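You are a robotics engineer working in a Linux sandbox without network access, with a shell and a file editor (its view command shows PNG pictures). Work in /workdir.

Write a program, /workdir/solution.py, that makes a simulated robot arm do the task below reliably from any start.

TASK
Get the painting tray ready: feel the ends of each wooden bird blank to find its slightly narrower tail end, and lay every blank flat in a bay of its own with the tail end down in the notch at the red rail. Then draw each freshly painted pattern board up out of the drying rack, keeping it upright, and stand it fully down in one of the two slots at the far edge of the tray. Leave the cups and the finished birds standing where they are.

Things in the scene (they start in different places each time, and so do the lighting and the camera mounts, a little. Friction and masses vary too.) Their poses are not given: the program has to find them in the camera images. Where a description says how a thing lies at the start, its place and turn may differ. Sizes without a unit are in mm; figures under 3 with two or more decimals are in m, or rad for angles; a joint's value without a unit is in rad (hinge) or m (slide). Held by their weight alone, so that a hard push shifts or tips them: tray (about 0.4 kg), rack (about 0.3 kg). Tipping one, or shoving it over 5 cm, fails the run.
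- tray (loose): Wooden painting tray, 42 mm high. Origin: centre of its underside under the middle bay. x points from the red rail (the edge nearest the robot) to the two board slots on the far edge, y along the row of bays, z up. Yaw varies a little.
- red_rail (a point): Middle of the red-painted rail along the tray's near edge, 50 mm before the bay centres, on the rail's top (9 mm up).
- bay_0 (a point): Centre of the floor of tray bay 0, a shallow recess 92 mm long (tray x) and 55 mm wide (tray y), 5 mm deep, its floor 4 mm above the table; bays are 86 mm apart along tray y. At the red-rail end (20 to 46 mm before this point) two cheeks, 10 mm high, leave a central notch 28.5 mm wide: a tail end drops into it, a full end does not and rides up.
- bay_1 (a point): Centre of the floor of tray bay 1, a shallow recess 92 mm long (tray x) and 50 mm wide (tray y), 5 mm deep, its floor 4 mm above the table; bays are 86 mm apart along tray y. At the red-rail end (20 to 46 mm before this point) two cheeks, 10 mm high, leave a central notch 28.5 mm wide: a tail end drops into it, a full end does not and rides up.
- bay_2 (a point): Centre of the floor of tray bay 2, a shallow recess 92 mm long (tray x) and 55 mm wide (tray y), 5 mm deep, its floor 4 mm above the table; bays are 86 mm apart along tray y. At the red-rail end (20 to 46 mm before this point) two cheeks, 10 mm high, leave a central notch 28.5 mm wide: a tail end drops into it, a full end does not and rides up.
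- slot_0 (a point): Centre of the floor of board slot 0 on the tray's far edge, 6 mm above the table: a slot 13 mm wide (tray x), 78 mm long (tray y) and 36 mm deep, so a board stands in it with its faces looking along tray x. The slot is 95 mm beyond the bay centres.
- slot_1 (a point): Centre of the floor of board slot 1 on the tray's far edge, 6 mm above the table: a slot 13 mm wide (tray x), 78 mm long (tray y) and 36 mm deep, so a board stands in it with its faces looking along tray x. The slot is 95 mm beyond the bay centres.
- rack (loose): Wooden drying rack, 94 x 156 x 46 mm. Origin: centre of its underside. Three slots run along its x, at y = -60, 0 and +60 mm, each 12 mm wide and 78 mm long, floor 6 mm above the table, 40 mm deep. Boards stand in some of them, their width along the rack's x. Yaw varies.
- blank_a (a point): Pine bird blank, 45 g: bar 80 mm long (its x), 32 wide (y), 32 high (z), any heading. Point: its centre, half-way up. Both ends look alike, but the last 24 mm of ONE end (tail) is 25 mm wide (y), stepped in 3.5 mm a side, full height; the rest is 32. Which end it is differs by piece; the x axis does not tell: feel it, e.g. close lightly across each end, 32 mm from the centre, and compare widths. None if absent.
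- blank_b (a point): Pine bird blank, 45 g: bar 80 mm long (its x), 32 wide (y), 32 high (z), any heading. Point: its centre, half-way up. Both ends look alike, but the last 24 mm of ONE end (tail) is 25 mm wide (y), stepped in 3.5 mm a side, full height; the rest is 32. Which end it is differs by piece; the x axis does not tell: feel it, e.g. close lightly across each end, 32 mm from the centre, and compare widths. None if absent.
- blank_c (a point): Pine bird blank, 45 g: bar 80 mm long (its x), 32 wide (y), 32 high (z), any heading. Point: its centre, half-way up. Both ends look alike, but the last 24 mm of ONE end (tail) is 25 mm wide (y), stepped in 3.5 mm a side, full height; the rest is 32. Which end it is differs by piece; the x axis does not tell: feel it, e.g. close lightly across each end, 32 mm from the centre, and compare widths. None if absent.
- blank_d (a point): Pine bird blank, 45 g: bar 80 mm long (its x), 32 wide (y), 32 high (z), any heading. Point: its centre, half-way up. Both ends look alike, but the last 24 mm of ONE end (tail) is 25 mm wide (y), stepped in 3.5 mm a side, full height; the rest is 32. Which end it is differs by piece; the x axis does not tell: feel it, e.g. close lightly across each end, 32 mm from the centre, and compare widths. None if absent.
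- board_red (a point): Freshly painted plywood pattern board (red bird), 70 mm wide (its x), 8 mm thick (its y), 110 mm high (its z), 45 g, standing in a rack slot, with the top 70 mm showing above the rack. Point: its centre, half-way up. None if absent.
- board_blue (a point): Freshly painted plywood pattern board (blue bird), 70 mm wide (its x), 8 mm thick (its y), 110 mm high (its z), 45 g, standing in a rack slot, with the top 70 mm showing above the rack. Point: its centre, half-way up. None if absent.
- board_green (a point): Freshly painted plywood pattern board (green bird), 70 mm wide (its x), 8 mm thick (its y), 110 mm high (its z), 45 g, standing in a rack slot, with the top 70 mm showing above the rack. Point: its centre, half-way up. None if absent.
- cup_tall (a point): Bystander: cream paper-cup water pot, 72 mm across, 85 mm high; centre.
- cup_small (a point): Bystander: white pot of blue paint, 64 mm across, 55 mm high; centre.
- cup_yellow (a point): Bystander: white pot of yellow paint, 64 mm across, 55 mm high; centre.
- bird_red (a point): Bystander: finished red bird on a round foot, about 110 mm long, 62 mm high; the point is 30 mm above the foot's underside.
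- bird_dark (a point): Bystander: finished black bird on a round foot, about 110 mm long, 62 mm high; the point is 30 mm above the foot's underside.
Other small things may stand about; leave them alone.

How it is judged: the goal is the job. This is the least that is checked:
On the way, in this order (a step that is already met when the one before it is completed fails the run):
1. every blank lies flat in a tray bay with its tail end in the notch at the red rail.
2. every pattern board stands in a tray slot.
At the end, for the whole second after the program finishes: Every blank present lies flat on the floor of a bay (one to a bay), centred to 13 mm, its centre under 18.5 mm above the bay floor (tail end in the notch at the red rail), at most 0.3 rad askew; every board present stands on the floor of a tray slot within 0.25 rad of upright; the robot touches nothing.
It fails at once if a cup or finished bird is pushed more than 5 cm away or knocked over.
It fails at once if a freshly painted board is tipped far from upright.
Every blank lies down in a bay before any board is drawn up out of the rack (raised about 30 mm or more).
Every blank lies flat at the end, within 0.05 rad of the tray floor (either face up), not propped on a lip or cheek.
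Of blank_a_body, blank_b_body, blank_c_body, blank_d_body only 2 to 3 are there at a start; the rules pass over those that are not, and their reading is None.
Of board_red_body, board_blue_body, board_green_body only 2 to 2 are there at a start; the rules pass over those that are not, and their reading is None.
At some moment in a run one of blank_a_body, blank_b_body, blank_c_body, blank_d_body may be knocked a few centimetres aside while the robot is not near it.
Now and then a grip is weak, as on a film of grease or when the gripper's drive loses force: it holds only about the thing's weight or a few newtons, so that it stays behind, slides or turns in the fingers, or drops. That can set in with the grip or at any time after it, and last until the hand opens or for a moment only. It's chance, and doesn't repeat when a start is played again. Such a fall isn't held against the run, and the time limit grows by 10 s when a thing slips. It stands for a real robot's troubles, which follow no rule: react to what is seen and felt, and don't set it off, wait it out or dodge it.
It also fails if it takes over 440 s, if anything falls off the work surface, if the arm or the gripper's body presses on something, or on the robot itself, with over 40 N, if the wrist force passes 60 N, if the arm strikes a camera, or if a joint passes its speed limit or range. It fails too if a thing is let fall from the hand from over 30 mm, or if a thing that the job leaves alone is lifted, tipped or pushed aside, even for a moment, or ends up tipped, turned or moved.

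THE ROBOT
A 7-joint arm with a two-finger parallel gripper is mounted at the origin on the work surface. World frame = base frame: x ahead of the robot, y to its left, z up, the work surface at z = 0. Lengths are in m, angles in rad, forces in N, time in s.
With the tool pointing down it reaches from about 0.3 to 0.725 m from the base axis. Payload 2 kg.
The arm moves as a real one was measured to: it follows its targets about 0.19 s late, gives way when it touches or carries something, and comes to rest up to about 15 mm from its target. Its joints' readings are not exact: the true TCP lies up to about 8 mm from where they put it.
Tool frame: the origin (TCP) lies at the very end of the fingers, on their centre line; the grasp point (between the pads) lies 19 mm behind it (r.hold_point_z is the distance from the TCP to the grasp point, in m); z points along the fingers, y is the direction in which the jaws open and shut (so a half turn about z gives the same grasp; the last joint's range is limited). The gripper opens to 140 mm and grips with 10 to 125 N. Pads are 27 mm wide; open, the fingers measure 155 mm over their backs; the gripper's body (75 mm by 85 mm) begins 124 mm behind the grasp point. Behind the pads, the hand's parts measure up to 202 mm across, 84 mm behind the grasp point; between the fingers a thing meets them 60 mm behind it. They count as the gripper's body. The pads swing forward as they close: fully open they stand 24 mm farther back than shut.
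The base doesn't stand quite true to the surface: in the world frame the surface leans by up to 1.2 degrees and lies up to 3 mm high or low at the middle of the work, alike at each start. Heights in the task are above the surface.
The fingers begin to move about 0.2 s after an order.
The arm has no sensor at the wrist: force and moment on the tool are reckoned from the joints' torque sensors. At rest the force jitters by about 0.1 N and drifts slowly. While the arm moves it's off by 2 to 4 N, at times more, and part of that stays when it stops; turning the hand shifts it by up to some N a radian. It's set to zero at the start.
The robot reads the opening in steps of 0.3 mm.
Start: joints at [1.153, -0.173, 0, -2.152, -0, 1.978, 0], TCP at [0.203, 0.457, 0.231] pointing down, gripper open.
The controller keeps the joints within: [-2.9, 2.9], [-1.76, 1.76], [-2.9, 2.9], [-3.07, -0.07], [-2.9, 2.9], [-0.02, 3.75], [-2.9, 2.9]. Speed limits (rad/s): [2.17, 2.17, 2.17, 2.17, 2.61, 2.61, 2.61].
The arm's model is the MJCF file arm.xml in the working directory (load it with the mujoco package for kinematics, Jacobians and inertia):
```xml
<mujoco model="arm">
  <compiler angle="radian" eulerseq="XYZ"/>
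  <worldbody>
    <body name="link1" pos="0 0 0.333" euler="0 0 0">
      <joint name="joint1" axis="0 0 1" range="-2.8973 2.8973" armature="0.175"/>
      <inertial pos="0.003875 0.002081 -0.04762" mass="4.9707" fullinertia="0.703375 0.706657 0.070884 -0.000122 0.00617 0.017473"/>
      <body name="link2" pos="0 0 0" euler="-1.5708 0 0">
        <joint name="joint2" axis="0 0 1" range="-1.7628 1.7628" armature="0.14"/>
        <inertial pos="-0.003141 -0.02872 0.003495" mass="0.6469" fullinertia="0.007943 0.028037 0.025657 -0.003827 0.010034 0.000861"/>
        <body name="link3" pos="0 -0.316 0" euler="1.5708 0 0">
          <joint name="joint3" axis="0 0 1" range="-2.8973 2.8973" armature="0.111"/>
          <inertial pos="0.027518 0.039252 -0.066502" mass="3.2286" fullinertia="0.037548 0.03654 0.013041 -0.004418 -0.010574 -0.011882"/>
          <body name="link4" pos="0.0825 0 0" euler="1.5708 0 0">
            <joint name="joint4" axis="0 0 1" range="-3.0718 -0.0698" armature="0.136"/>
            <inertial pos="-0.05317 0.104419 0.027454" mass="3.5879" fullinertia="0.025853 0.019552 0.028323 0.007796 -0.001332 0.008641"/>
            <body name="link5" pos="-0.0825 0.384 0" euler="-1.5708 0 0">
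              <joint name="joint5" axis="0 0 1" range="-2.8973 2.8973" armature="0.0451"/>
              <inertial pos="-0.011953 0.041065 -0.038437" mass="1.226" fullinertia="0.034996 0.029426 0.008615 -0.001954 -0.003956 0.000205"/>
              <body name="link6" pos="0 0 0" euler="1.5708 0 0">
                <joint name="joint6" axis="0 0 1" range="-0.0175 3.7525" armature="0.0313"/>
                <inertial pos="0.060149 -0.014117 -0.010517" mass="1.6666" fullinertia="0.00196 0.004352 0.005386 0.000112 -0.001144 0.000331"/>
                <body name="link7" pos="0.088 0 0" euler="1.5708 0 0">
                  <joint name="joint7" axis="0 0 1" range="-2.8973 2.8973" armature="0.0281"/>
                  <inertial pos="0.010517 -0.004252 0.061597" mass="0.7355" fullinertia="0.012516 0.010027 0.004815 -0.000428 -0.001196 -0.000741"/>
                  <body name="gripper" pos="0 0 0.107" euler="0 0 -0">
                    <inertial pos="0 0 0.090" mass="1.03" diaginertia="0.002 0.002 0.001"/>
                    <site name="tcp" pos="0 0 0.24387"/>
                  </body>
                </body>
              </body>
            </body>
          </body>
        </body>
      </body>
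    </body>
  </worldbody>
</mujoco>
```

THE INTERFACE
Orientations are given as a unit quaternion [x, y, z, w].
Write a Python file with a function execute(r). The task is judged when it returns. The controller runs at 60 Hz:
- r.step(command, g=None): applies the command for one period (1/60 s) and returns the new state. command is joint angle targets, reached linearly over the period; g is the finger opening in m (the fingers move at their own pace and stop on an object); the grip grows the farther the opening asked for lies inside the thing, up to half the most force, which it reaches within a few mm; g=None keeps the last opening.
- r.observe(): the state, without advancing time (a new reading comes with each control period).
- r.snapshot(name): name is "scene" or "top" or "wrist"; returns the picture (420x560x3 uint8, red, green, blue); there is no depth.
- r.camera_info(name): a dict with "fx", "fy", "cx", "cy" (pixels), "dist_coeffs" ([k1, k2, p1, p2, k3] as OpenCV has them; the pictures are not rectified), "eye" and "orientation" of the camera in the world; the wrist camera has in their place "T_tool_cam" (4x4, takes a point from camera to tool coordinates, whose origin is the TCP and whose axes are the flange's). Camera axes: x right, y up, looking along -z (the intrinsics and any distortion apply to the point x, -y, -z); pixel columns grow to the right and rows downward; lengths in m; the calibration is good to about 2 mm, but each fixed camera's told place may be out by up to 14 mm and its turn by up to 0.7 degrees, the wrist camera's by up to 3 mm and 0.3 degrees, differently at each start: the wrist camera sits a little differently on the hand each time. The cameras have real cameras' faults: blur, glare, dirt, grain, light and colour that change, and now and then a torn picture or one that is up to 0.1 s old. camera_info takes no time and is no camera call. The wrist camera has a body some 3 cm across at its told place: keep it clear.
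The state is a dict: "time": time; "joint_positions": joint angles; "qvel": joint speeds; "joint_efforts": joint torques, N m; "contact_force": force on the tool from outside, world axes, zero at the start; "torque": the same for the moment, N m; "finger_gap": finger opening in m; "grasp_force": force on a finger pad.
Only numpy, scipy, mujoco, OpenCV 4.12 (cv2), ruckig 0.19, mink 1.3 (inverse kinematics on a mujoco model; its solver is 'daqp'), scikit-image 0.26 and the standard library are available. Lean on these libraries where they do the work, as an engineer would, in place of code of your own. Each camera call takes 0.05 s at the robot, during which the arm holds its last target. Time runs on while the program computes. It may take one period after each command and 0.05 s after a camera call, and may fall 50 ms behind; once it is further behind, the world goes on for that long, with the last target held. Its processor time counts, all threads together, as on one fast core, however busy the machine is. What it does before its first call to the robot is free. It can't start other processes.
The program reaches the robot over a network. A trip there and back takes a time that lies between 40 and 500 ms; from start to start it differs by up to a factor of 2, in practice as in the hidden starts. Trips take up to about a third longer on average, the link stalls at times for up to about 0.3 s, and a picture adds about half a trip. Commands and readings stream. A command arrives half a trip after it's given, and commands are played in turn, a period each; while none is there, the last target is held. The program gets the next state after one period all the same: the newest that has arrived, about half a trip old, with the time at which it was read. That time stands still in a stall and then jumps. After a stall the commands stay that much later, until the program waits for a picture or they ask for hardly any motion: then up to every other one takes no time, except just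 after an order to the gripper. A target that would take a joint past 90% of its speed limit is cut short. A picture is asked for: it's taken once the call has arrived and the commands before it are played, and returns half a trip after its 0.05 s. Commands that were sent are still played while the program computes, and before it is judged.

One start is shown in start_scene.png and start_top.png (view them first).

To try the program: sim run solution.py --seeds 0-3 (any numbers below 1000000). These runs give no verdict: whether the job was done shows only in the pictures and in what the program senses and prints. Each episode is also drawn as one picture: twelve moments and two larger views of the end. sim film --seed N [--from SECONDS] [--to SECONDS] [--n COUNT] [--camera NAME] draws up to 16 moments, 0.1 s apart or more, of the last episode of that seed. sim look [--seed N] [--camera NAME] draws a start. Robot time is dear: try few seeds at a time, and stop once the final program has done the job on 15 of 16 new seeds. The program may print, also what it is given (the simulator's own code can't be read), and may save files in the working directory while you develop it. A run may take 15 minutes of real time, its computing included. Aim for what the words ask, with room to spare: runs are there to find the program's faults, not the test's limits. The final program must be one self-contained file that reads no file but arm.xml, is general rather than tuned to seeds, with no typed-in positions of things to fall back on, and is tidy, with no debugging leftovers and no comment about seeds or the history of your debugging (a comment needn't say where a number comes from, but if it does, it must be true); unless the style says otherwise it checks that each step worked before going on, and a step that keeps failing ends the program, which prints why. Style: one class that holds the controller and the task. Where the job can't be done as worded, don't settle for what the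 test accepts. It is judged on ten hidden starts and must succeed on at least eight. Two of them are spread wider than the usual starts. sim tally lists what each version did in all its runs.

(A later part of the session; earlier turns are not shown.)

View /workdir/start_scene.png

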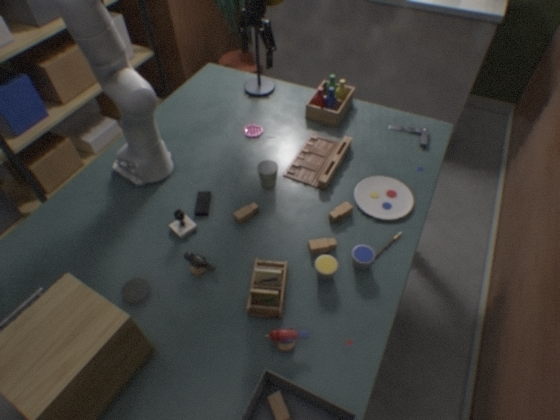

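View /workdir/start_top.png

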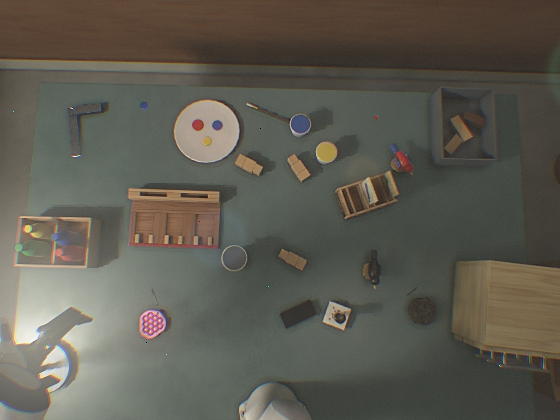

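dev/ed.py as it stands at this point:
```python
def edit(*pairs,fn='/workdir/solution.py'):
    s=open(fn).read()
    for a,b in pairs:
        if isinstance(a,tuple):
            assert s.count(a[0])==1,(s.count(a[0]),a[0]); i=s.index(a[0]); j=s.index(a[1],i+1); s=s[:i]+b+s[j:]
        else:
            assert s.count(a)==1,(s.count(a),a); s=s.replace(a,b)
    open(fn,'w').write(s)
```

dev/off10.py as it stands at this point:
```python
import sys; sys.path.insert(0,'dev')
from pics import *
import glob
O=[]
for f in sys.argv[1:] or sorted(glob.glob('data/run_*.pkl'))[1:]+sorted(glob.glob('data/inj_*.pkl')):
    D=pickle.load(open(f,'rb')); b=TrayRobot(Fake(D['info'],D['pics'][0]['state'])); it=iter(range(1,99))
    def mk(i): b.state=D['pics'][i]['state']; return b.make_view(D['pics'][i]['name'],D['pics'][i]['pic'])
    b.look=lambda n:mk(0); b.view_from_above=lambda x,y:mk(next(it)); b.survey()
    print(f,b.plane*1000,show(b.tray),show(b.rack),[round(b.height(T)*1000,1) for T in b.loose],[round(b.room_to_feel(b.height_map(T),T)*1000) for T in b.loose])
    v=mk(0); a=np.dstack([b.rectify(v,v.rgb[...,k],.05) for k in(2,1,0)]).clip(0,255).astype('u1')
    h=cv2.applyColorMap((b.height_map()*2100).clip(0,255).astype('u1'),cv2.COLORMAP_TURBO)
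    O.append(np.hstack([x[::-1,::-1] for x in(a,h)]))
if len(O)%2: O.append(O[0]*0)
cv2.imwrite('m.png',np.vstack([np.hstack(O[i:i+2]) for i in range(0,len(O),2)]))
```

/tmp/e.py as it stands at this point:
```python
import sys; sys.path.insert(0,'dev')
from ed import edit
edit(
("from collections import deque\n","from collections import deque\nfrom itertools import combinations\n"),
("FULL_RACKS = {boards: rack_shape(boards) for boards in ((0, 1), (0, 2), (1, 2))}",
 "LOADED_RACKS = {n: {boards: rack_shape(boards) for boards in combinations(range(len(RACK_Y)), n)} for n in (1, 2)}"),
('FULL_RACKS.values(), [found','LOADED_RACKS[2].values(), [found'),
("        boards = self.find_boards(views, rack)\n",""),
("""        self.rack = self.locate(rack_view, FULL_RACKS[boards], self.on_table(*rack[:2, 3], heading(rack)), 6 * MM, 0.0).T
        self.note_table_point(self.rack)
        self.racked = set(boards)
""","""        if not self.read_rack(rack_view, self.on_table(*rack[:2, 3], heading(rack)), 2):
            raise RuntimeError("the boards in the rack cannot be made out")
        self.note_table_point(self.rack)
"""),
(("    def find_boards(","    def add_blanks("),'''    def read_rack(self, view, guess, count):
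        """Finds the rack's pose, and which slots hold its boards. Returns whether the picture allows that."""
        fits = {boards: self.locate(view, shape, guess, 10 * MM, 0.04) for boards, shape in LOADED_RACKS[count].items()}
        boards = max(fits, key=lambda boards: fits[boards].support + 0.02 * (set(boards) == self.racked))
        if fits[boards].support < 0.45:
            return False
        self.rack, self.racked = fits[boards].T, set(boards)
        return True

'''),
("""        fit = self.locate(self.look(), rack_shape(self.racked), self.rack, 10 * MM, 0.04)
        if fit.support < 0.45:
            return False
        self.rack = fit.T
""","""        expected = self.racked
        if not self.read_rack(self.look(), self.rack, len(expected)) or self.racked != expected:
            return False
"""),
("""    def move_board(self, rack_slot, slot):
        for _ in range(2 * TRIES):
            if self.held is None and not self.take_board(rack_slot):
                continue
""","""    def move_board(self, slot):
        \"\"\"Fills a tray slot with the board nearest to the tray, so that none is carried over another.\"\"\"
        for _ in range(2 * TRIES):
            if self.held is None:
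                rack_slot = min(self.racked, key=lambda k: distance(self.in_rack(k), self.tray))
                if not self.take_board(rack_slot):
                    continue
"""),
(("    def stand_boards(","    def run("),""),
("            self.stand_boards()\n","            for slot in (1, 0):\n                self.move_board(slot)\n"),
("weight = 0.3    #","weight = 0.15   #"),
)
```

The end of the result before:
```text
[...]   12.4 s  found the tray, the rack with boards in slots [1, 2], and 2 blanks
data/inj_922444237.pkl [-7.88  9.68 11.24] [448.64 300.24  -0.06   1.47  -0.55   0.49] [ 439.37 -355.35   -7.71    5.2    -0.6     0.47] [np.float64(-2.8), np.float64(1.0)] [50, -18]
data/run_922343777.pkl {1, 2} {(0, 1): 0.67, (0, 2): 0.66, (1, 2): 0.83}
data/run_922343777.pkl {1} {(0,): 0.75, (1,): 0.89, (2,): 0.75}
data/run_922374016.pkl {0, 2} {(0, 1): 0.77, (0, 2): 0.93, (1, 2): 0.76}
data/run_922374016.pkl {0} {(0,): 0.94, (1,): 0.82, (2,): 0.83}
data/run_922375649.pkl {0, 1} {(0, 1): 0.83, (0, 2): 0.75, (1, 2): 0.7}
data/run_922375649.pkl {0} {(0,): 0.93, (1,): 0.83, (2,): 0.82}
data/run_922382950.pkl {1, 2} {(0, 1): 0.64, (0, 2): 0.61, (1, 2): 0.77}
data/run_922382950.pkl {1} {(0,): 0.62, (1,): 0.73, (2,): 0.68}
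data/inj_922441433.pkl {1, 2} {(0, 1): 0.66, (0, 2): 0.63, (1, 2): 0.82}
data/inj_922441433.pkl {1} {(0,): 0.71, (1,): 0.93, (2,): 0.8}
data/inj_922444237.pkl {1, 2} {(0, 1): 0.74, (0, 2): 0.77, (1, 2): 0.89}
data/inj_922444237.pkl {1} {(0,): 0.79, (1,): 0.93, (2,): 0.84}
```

```bash
cd /workdir && cat > /tmp/e.py <<'E'
import sys; sys.path.insert(0,'dev')
from ed import edit
edit(
(("        weight = 0.15   #","    def seat("),'''        slope = -0.5 * self.tray[:2, 2]     # the tray's tilt is hard to see, so only half of it is believed
        weight = 0.3                        # that slope counts like heights measured this far apart
        rows = np.vstack([np.c_[np.ones(len(points)), points[:, :2]], weight * np.eye(3)[1:]])
        self.plane = np.linalg.lstsq(rows, np.r_[points[:, 2], weight * slope], rcond=None)[0]

'''))
E
python /tmp/e.py; python dev/off10.py | grep data | cut -c1-60; echo 99 > dev/maxtries; time sim run dev/rec.py --seeds 100-103
```

```text
data/run_922291365.pkl [-1.87 -0.64  9.56] [452.84 232.     
data/run_922343777.pkl [-7.04  8.16  9.96] [413.14 320.44   
data/run_922367068.pkl [-2.51  0.05  8.7 ] [436.07 335.24   
data/run_922374016.pkl [-5.28  3.76  9.69] [481.49 253.01  -
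data/run_922375649.pkl [-4.63  3.18  9.51] [427.   278.3   -
data/run_922382950.pkl [-8.09  9.54 10.25] [441.39 270.57   
data/inj_922441433.pkl [-3.71  1.56 10.85] [527.98 277.1    
data/inj_922444237.pkl [-5.76  4.9   9.33] [448.64 300.24  -
seed 100: ran (139.56 s, 7.83 s of it while the program computed)
  peaks (forces smoothed over 0.04 s; joint_speed as a share of its limit): {'wrist_N': 9.85, 'joint_speed': 0.67}
  printed:
      13.6 s  found the tray, the rack with boards in slots [0, 2], and 3 blanks
      32.5 s  the ends feel 24.9 and 32.1 mm wide
      51.5 s  laid a blank in bay 2
      60.0 s  the blank is not where it was seen
      66.7 s  this blank cannot be felt where it lies; moving it into the open
     106.2 s  the ends feel 24.9 and 32.0 mm wide
     124.0 s  laid a blank in bay 1
     137.4 s  stopped: only 2 blanks could be laid in bays
    data/run_922492589.pkl
seed 101: ran (205.78 s, 7.8 s of it while the program computed)
  peaks (forces smoothed over 0.04 s; joint_speed as a share of its limit): {'wrist_N': 6.47, 'joint_speed': 0.58}
  printed:
      12.6 s  found the tray, the rack with boards in slots [0, 2], and 2 blanks
      29.7 s  the ends feel 32.0 and 24.9 mm wide
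      32.6 s  the wrist cannot turn this blank far enough; setting it aside
      61.6 s  the ends feel 24.9 and 32.0 mm wide
      82.3 s  laid a blank in bay 2
     102.0 s  the ends feel 24.9 and 32.0 mm wide
     115.5 s  laid a blank in bay 1
     159.9 s  stood a board in slot 1
     194.6 s  stood a board in slot 0
     203.4 s  the tray is ready
    data/run_922499917.pkl
seed 102: ran (302.07 s, 8.38 s of it while the program computed)
  peaks (forces smoothed over 0.04 s; joint_speed as a share of its limit): {'wrist_N': 5.98, 'joint_speed': 0.54}
  printed:
      14.8 s  found the tray, the rack with boards in slots [0, 2], and 3 blanks
      39.4 s  the ends feel 32.0 and 24.9 mm wide
      66.0 s  laid a blank in bay 2
      72.1 s  this blank cannot be felt where it lies; moving it into the open
     107.5 s  the ends feel 24.9 and 32.0 mm wide
     131.3 s  laid a blank in bay 1
     136.1 s  this blank cannot be felt where it lies; moving it into the open
     178.3 s  the ends feel 24.9 and 32.0 mm wide
     199.8 s  laid a blank in bay 0
     249.5 s  stood a board in slot 1
     289.6 s  stood a board in slot 0
     299.7 s  the tray is ready
    data/run_922511343.pkl
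seed 103: ran (196.22 s, 7.25 s of it while the program computed)
  peaks (forces smoothed over 0.04 s; joint_speed as a share of its limit): {'wrist_N': 5.81, 'joint_speed': 0.56}
  printed:
      13.1 s  found the tray, the rack with boards in slots [0, 2], and 2 blanks
      31.7 s  the ends feel 24.9 and 32.0 mm wide
      47.9 s  laid a blank in bay 2
      55.2 s  this blank cannot be felt where it lies; moving it into the open
      89.0 s  the ends feel 24.9 and 32.0 mm wide
     104.8 s  laid a blank in bay 1
     148.8 s  stood a board in slot 1
     184.9 s  stood a board in slot 0
     193.8 s  the tray is ready
    data/run_922499789.pkl
seed 100 drawn, picture: /workdir/pics/film_17_100.png
seed 101 drawn, picture: /workdir/pics/film_17_101.png
seed 102 drawn, picture: /workdir/pics/film_17_102.png
seed 103 drawn, picture: /workdir/pics/film_17_103.png
4 run

real	5m48.178s
user	0m0.024s
sys	0m0.016s
```

View /workdir/pics/film_17_100.png

```bash
cd /workdir && cat dev/fits.py; python dev/fits.py data/run_922492589.pkl 0 140 | grep -v hand | cut -c1-190; python -c "
import pickle
D=pickle.load(open('data/run_922492589.pkl','rb'))
for i,p in enumerate(D['pics']): print(i,round(p['state']['time'],1),p['who'])"
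```

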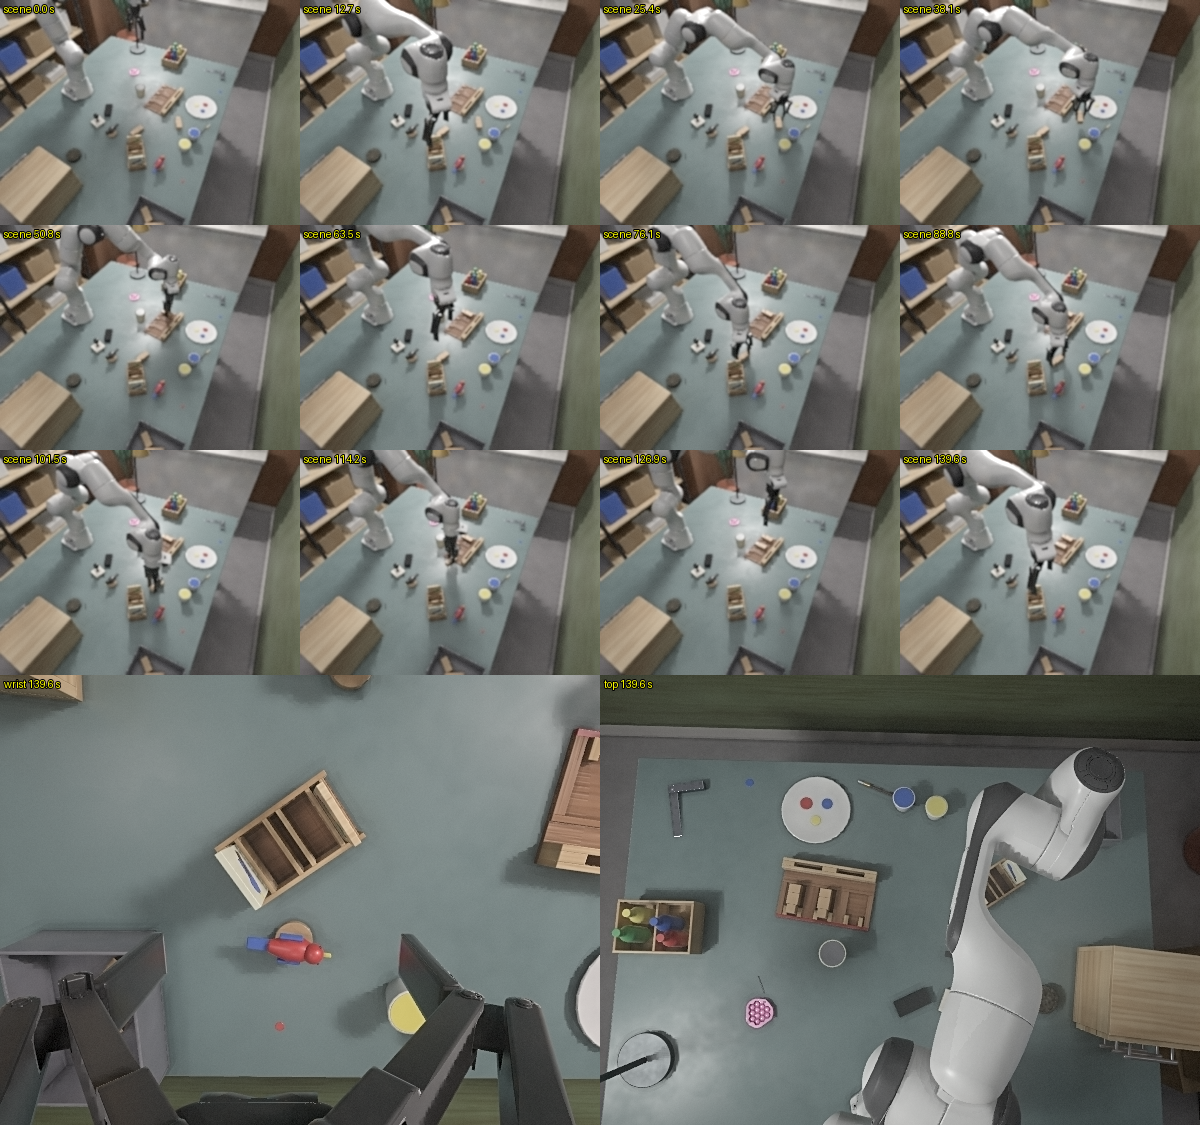

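```text
import sys,pickle,numpy as np
sys.path.insert(0,'dev')
from off1 import *
D=pickle.load(open(sys.argv[1],'rb'))
np.set_printoptions(precision=1,suppress=True,linewidth=200)
t0,t1=(float(sys.argv[2]),float(sys.argv[3])) if len(sys.argv)>2 else (0,999)
rows=[(e[0],str(e[1:])) for e in D['ev']]
for n,nm,g,T,s,who in D['fits']:
    if '<genexpr>' in who and s<.8 and 'locate_blank' in who: continue
    d=offset(g,T); rows.append((D['pics'][n]['state']['time'],'#%d %s %s %.2f %s d=%s %s'%(n,nm,'/'.join(who),s,show(T),d[:3]*1000,np.degrees(d[3:]))))
for t,r in sorted(rows,key=lambda r:r[0]):
    if t0<=t<=t1: print('%.1f'%t,r)
0.5 #0 TRAY run/survey/align_top_camera 0.92 [520.6 163.9  -0.5  -7.9  -0.3   0.5] d=[ 0.9 -0.3  0. ] [ 0.  -0.   0.2]
0.5 #0 RACK run/survey/align_top_camera 0.69 [ 580.6 -302.1   -6.3   34.2   -0.1    0.3] d=[-0.1  0.8  0. ] [-0.  -0.   0.1]
0.5 #0 BLANK locate_blank/<genexpr>/locate 0.92 [ 514.9 -138.6   -4.9   65.9   -0.2    0.5] d=[ 1.  -0.6 -0.8] [-0.1  0.   1.6]
0.5 #0 BLANK locate_blank/<genexpr>/locate 0.96 [714.3  24.2  -1.4 -64.1  -0.1   0.5] d=[-0.1 -0.9  0.9] [-0.  -0.  -1.2]
0.5 #0 BLANK survey/blanks_in/locate_blank 0.46 [ 281.5 -414.8    7.7  179.6   84.4  -89.1] d=[ 4.9 -1.2 -0.6] [ 0.1 -0.1 -0. ]
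0.5 #0 BLANK survey/blanks_in/locate_blank 0.49 [ 313.2 -412.1    6.2    0.6  -84.3   91.2] d=[-5.7 -2.7 -1.4] [-0.1 -0.1 -0.1]
4.3 #1 TRAY find_fixture/<genexpr>/locate 0.98 [525.5 182.2   1.5  -8.1  -0.1   0.2] d=[-0.9 -0.7  1.5] [ 0.2 -0.   0.2]
4.3 #1 TRAY run/survey/locate 0.99 [524.5 183.9  -0.3  -8.   -0.3   0.5] d=[ 0.7 -0.5 -1.9] [ 0.3 -0.2  0. ]
4.3 #1 BLANK locate_blank/<genexpr>/locate 0.90 [715.5  21.3  -4.3 -63.7  -0.2   0.5] d=[ 0.4 -0.5 -2. ] [ 0.1 -0.  -0.8]
4.3 #1 BLANK locate_blank/<genexpr>/locate 0.89 [ 512.9 -141.8   -8.7   66.4   -0.2    0.4] d=[-3.1 -2.2 -4.5] [-0.1  0.1 -0.7]
4.3 #1 BLANK survey/blanks_in/locate_blank 0.49 [ 491.  -157.7    9.4    0.7   72.7   89.7] d=[ 2.8 -2.2  0.5] [-0.1 -0.2 -0.1]
4.3 #1 BLANK survey/blanks_in/locate_blank 0.39 [ 520.4 -169.5   12.9 -179.9  -72.9  -89.4] d=[-1.9  1.3 -0.1] [-0.2  0.1  0.1]
7.6 #2 BLANK locate_blank/<genexpr>/locate 0.98 [ 514.1 -139.7   -7.6   65.6   -0.2    0.4] d=[ 0.2 -0.5 -3.5] [-0.1  0.1  1.3]
7.6 #2 BLANK locate_blank/<genexpr>/locate 0.91 [715.4  22.   -3.4 -63.6  -0.1   0.5] d=[ 1.1 -0.3 -1.1] [-0.   0.  -0.8]
7.6 #2 BLANK survey/blanks_in/locate_blank 0.49 [692.8  18.6  19.6 178.9  78.4 -88.6] d=[-0.3  5.9  4.1] [-0.   0.2 -0.3]
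7.6 #2 BLANK survey/blanks_in/locate_blank 0.35 [722.9  24.8  16.6   0.2 -78.5  90.6] d=[-1.   2.9 -3.2] [-0.1  0.1  0.1]
10.7 #3 BLANK locate_blank/<genexpr>/locate 1.00 [ 546.5 -131.    -6.1   66.1   -0.1    0.5] d=[ 1.1 -0.1 -2.1] [ 0.   0.1 -1. ]
10.7 #3 BLANK locate_blank/<genexpr>/locate 0.89 [715.8  23.6  -4.5 -63.9  -0.2   0.6] d=[ 1.1 -0.6 -2.2] [ 0.  0. -1.]
13.6 ('found the tray, the rack with boards in slots [0, 2], and 3 blanks',)
13.6 #4 BLANK locate_blank/<genexpr>/locate 0.84 [ 547.7 -129.7   -6.1   67.5   -0.1    0.6] d=[ 0.   0.2 -2.1] [ 0.  -0.   0.3]
13.6 #4 BLANK locate_blank/<genexpr>/locate 0.84 [716.1  24.   -1.9 -63.9  -0.2   0.5] d=[ 1.5 -0.8  0.4] [ 0. -0. -1.]
19.4 #5 BLANK locate_blank/<genexpr>/locate 0.96 [715.5  20.7  -7.2 -63.9  -0.1   0.6] d=[ 1.1 -0.5 -3.8] [ 0.   0.1 -0.3]
32.5 ('the ends feel 24.9 and 32.1 mm wide',)
35.0 #6 BLANK lay_blank/lay_blank/locate 0.98 [715.1  20.5  -4.7 -63.8  -0.1   0.7] d=[-1.2  0.9  2.5] [0.  0.1 0.1]
38.7 #7 BLANK load_stays/<genexpr>/load_in_place 1.00 [715.4  21.1  52.8 -63.9   0.4   0.9] d=[ 0.2 -0.1  1.5] [0.  0.5 0. ]
45.6 #8 BLANK put_in_bay/line_up/load_in_place 0.90 [537.7 269.2  25.9  -8.2  -0.3   0.4] d=[0.  0.2 1.8] [ 0.  -0.5 -0.1]
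45.6 #8 TRAY put_in_bay/line_up/locate 0.96 [524.5 183.2  -1.8  -8.1  -0.8   0.4] d=[ 0.2 -0.7 -1.4] [-0.1 -0.5 -0.1]
47.5 #9 BLANK put_in_bay/line_up/load_in_place 0.89 [537.7 268.4  24.5  -8.2  -0.3   0.4] d=[0.  0.2 1.7] [ 0.  -0.5 -0. ]
47.5 #9 TRAY put_in_bay/line_up/locate 0.95 [524.6 183.2  -1.8  -8.1  -0.9   0.3] d=[ 0.1  0.  -0. ] [-0.  -0.1  0. ]
50.5 ('lower', array([ 0.7, -0.2,  4.8,  0.9,  0.7,  1.3]))
51.5 ('laid a blank in bay 2',)
56.1 #10 BLANK locate_blank/<genexpr>/locate 0.97 [ 546.  -131.1   -4.8   65.6    0.1    0.4] d=[-1.2  0.3  0.4] [-0.1  0.  -1.6]
58.1 #11 BLANK locate_blank/<genexpr>/locate 0.89 [ 546.2 -131.1   -5.2   65.8    0.1    0.4] d=[-1.1  0.2  0.1] [-0.1  0.  -1.4]
60.0 ('the blank is not where it was seen',)
60.0 #12 BLANK locate_blank/<genexpr>/locate 0.89 [ 546.3 -131.    -5.5   65.9    0.1    0.4] d=[-0.9  0.1 -0.3] [-0.1  0.  -1.2]
63.4 #13 BLANK locate_blank/<genexpr>/locate 0.82 [ 547.8 -131.    -8.5   66.     0.1    0.4] d=[-0.4 -1.3 -3.2] [-0.1 -0.  -1.1]
66.7 ('this blank cannot be felt where it lies; moving it into the open',)
66.7 #14 BLANK locate_blank/<genexpr>/locate 0.93 [ 546.9 -130.3   -8.2   66.2   -0.1    0.4] d=[ 0.7 -0.  -2.1] [-0.  0.  0.]
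70.1 #15 BLANK lay_blank/move_into_the_open/locate 1.00 [ 548.2 -131.7   -9.    66.2   -0.3    0.4] d=[-0.8  0.3 -0.8] [-0.1 -0.  -0. ]
87.6 ('lower', array([ 0.6, -0.4,  3.8,  1.2,  3. ,  0.3]))
93.1 #16 BLANK locate_blank/<genexpr>/locate 0.95 [ 633.8 -115.8   -6.9   66.1   -0.2    0.5] d=[-0.6 -0.3 -1. ] [-0.  -0.  -0.1]
106.2 ('the ends feel 24.9 and 32.0 mm wide',)
108.5 #17 BLANK lay_blank/lay_blank/locate 0.95 [ 633.2 -116.    -5.5   66.2   -0.2    0.5] d=[-0.4  0.4  1.5] [-0.  -0.   0.1]
111.8 #18 BLANK load_stays/<genexpr>/load_in_place 0.92 [ 633.4 -116.    22.6   66.1   -0.     0.4] d=[0.2 0.3 1. ] [-0.   0.2  0. ]
120.1 #19 BLANK put_in_bay/line_up/load_in_place 0.97 [526.1 183.2  22.2  -8.1  -0.6   0.4] d=[0.3 0.2 0.1] [ 0.  -0.5 -0.1]
120.1 #19 TRAY put_in_bay/line_up/locate 0.94 [524.7 183.2  -1.2  -8.   -0.7   0.5] d=[0.1 0.  0.6] [0.1 0.2 0. ]
123.0 ('lower', array([ 1.1, -0.3,  3.1,  0.8,  2.2,  0.9]))
124.0 ('laid a blank in bay 1',)
127.8 #20 TRAY lay_blanks/review_blanks/locate 0.98 [524.5 183.9  -0.4  -8.   -0.5   0.5] d=[-0.3  0.7  0.8] [ 0.   0.2 -0. ]
127.8 #20 BLANK lay_blanks/review_blanks/seated 0.57 [510.2 108.9   4.8  -5.9  -1.1   0.1] d=[-0.1  2.   3.9] [-0.3 -0.6 -0.7]
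127.8 #20 BLANK lay_blanks/review_blanks/seated 1.00 [527.4 183.9  -0.4  -7.9  -2.7  -0.1] d=[ 1.9  0.4 -2. ] [-0.3 -2.3  0.1]
127.8 #20 BLANK lay_blanks/review_blanks/seated 0.96 [536.5 269.6   0.9  -8.    0.9   0.4] d=[-1.1  0.6 -1.6] [-0.2  1.4  0. ]
127.8 #20 BLANK review_blanks/blanks_in/locate_blank 0.53 [592.  264.8   7.2  81.9  -1.5  14. ] d=[ 0.1 -0.4  0.6] [-0.7 -5.1  0.4]
127.8 #20 BLANK review_blanks/blanks_in/locate_blank 0.44 [591.5 259.3   4.1  78.8   0.5   0.6] d=[-1.7  1.2 -1.8] [ 0.6 -0.  -2.6]
127.8 #20 BLANK review_blanks/blanks_in/locate_blank 0.23 [600.6 254.3   7.1  85.    3.8  -7.1] d=[-0.3  0.   0.2] [ 4.  -0.8 -2.1]
127.8 #20 BLANK review_blanks/blanks_in/locate_blank 0.37 [577.1 259.9  22.1   8.1  82.4  81.7] d=[-0.6  0.2  0.3] [-1.   1.  -0.6]
127.8 #20 BLANK review_blanks/blanks_in/locate_blank 0.25 [600.2 253.6   7.1 -90.3   5.   -9.8] d=[-1.  -0.5  0.1] [-5.1 -1.8  2.5]
127.8 #20 BLANK review_blanks/blanks_in/locate_blank 0.41 [592.1 257.3   9.  -96.6  -1.8   0.1] d=[-0.5 -0.4  3.1] [ 1.8 -0.2  2. ]
127.8 #20 BLANK review_blanks/blanks_in/locate_blank 0.52 [594.4 264.7   6.7 -98.1  -1.1  14.3] d=[-2.2  0.8  0.2] [0.2 5.3 0.4]
127.8 #20 BLANK review_blanks/blanks_in/locate_blank 0.40 [609.1 256.5  22.  171.8 -81.  -98. ] d=[ 0.   0.1 -0.8] [ 1.2 -0.3  0.2]
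127.8 #20 BLANK review_blanks/blanks_in/locate_blank 0.64 [473.5  91.6   4.3  81.6  -0.7  12.6] d=[1.3 0.3 1.1] [-0.1 -3.6  0.2]
127.8 #20 BLANK review_blanks/blanks_in/locate_blank 0.46 [478.5 107.    2.   86.1  -0.5   1.8] d=[-0.5 -0.7 -2.4] [-0.2 -1.3  1.9]
127.8 #20 BLANK review_blanks/blanks_in/locate_blank 0.43 [478.  103.7   3.1  86.4   0.5  -7.6] d=[ 0.3 -0.5 -0.6] [ 0.7 -0.4  2.1]
127.8 #20 BLANK review_blanks/blanks_in/locate_blank 0.57 [459.8 108.6  21.  -13.2  81.6 104.1] d=[-1.4  0.6 -0.5] [2.1 0.5 0.3]
127.8 #20 BLANK review_blanks/blanks_in/locate_blank 0.58 [475.  104.6   4.8 -97.7   2.7  -7.3] d=[-0.2 -2.7  1.2] [-2.9  0.4  1. ]
127.8 #20 BLANK review_blanks/blanks_in/locate_blank 0.48 [476.3 108.8   7.4 -98.1   0.5   1.4] d=[-1.1  0.3  2.9] [-0.7  0.8 -2.4]
127.8 #20 BLANK review_blanks/blanks_in/locate_blank 0.48 [ 477.7  109.1    1.8 -102.1   -0.2    9.9] d=[ 1.3 -0.7 -4.1] [-0.1  0.8 -3.5]
127.8 #20 BLANK review_blanks/blanks_in/locate_blank 0.60 [ 491.6  104.9   18.8 -171.   -81.7  -77.6] d=[-0.8 -1.6  0.1] [-1.8  0.4 -2.8]
130.7 #21 BLANK review_blanks/blanks_in/locate_blank 0.33 [ 252.5 -154.6    9.1    0.1   -8.7   90.6] d=[ 1.2  0.4 -0.1] [ 0.1 -0.1  0. ]
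130.7 #21 BLANK review_blanks/blanks_in/locate_blank 0.30 [ 252.2 -177.3    7.1  179.9    8.9  -89.7] d=[ 0.6 -1.5 -0.8] [ 0.2 -0.3  0. ]
137.4 ('stopped: only 2 blanks could be laid in bays',)
0 0.5 ['execute', 'run', 'survey']
1 4.3 ['survey', 'find_fixture', 'view_from_above']
2 7.6 ['run', 'survey', 'view_from_above']
3 10.7 ['run', 'survey', 'view_from_above']
4 13.6 ['survey', 'find_fixture', 'view_from_above']
5 19.4 ['lay_blank', 'lay_blank', 'inspect_blank']
6 35.0 ['lay_blanks', 'lay_blank', 'lay_blank']
7 38.7 ['carry', 'load_stays', '<genexpr>']
8 45.6 ['lay_blank', 'put_in_bay', 'line_up']
9 47.5 ['lay_blank', 'put_in_bay', 'line_up']
10 56.1 ['lay_blank', 'lay_blank', 'inspect_blank']
11 58.1 ['lay_blank', 'lay_blank', 'inspect_blank']
12 60.0 ['lay_blank', 'lay_blank', 'inspect_blank']
13 63.4 ['lay_blank', 'lay_blank', 'view_from_above']
14 66.7 ['lay_blank', 'lay_blank', 'inspect_blank']
15 70.1 ['lay_blank', 'lay_blank', 'move_into_the_open']
16 93.1 ['lay_blank', 'lay_blank', 'inspect_blank']
17 108.5 ['lay_blanks', 'lay_blank', 'lay_blank']
18 111.8 ['carry', 'load_stays', '<genexpr>']
19 120.1 ['lay_blank', 'put_in_bay', 'line_up']
20 127.8 ['lay_blanks', 'review_blanks', 'view_from_above']
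21 130.7 ['lay_blanks', 'review_blanks', 'view_from_above']
22 133.8 ['lay_blanks', 'review_blanks', 'view_from_above']
23 137.4 ['lay_blanks', 'review_blanks', 'view_from_above']
```

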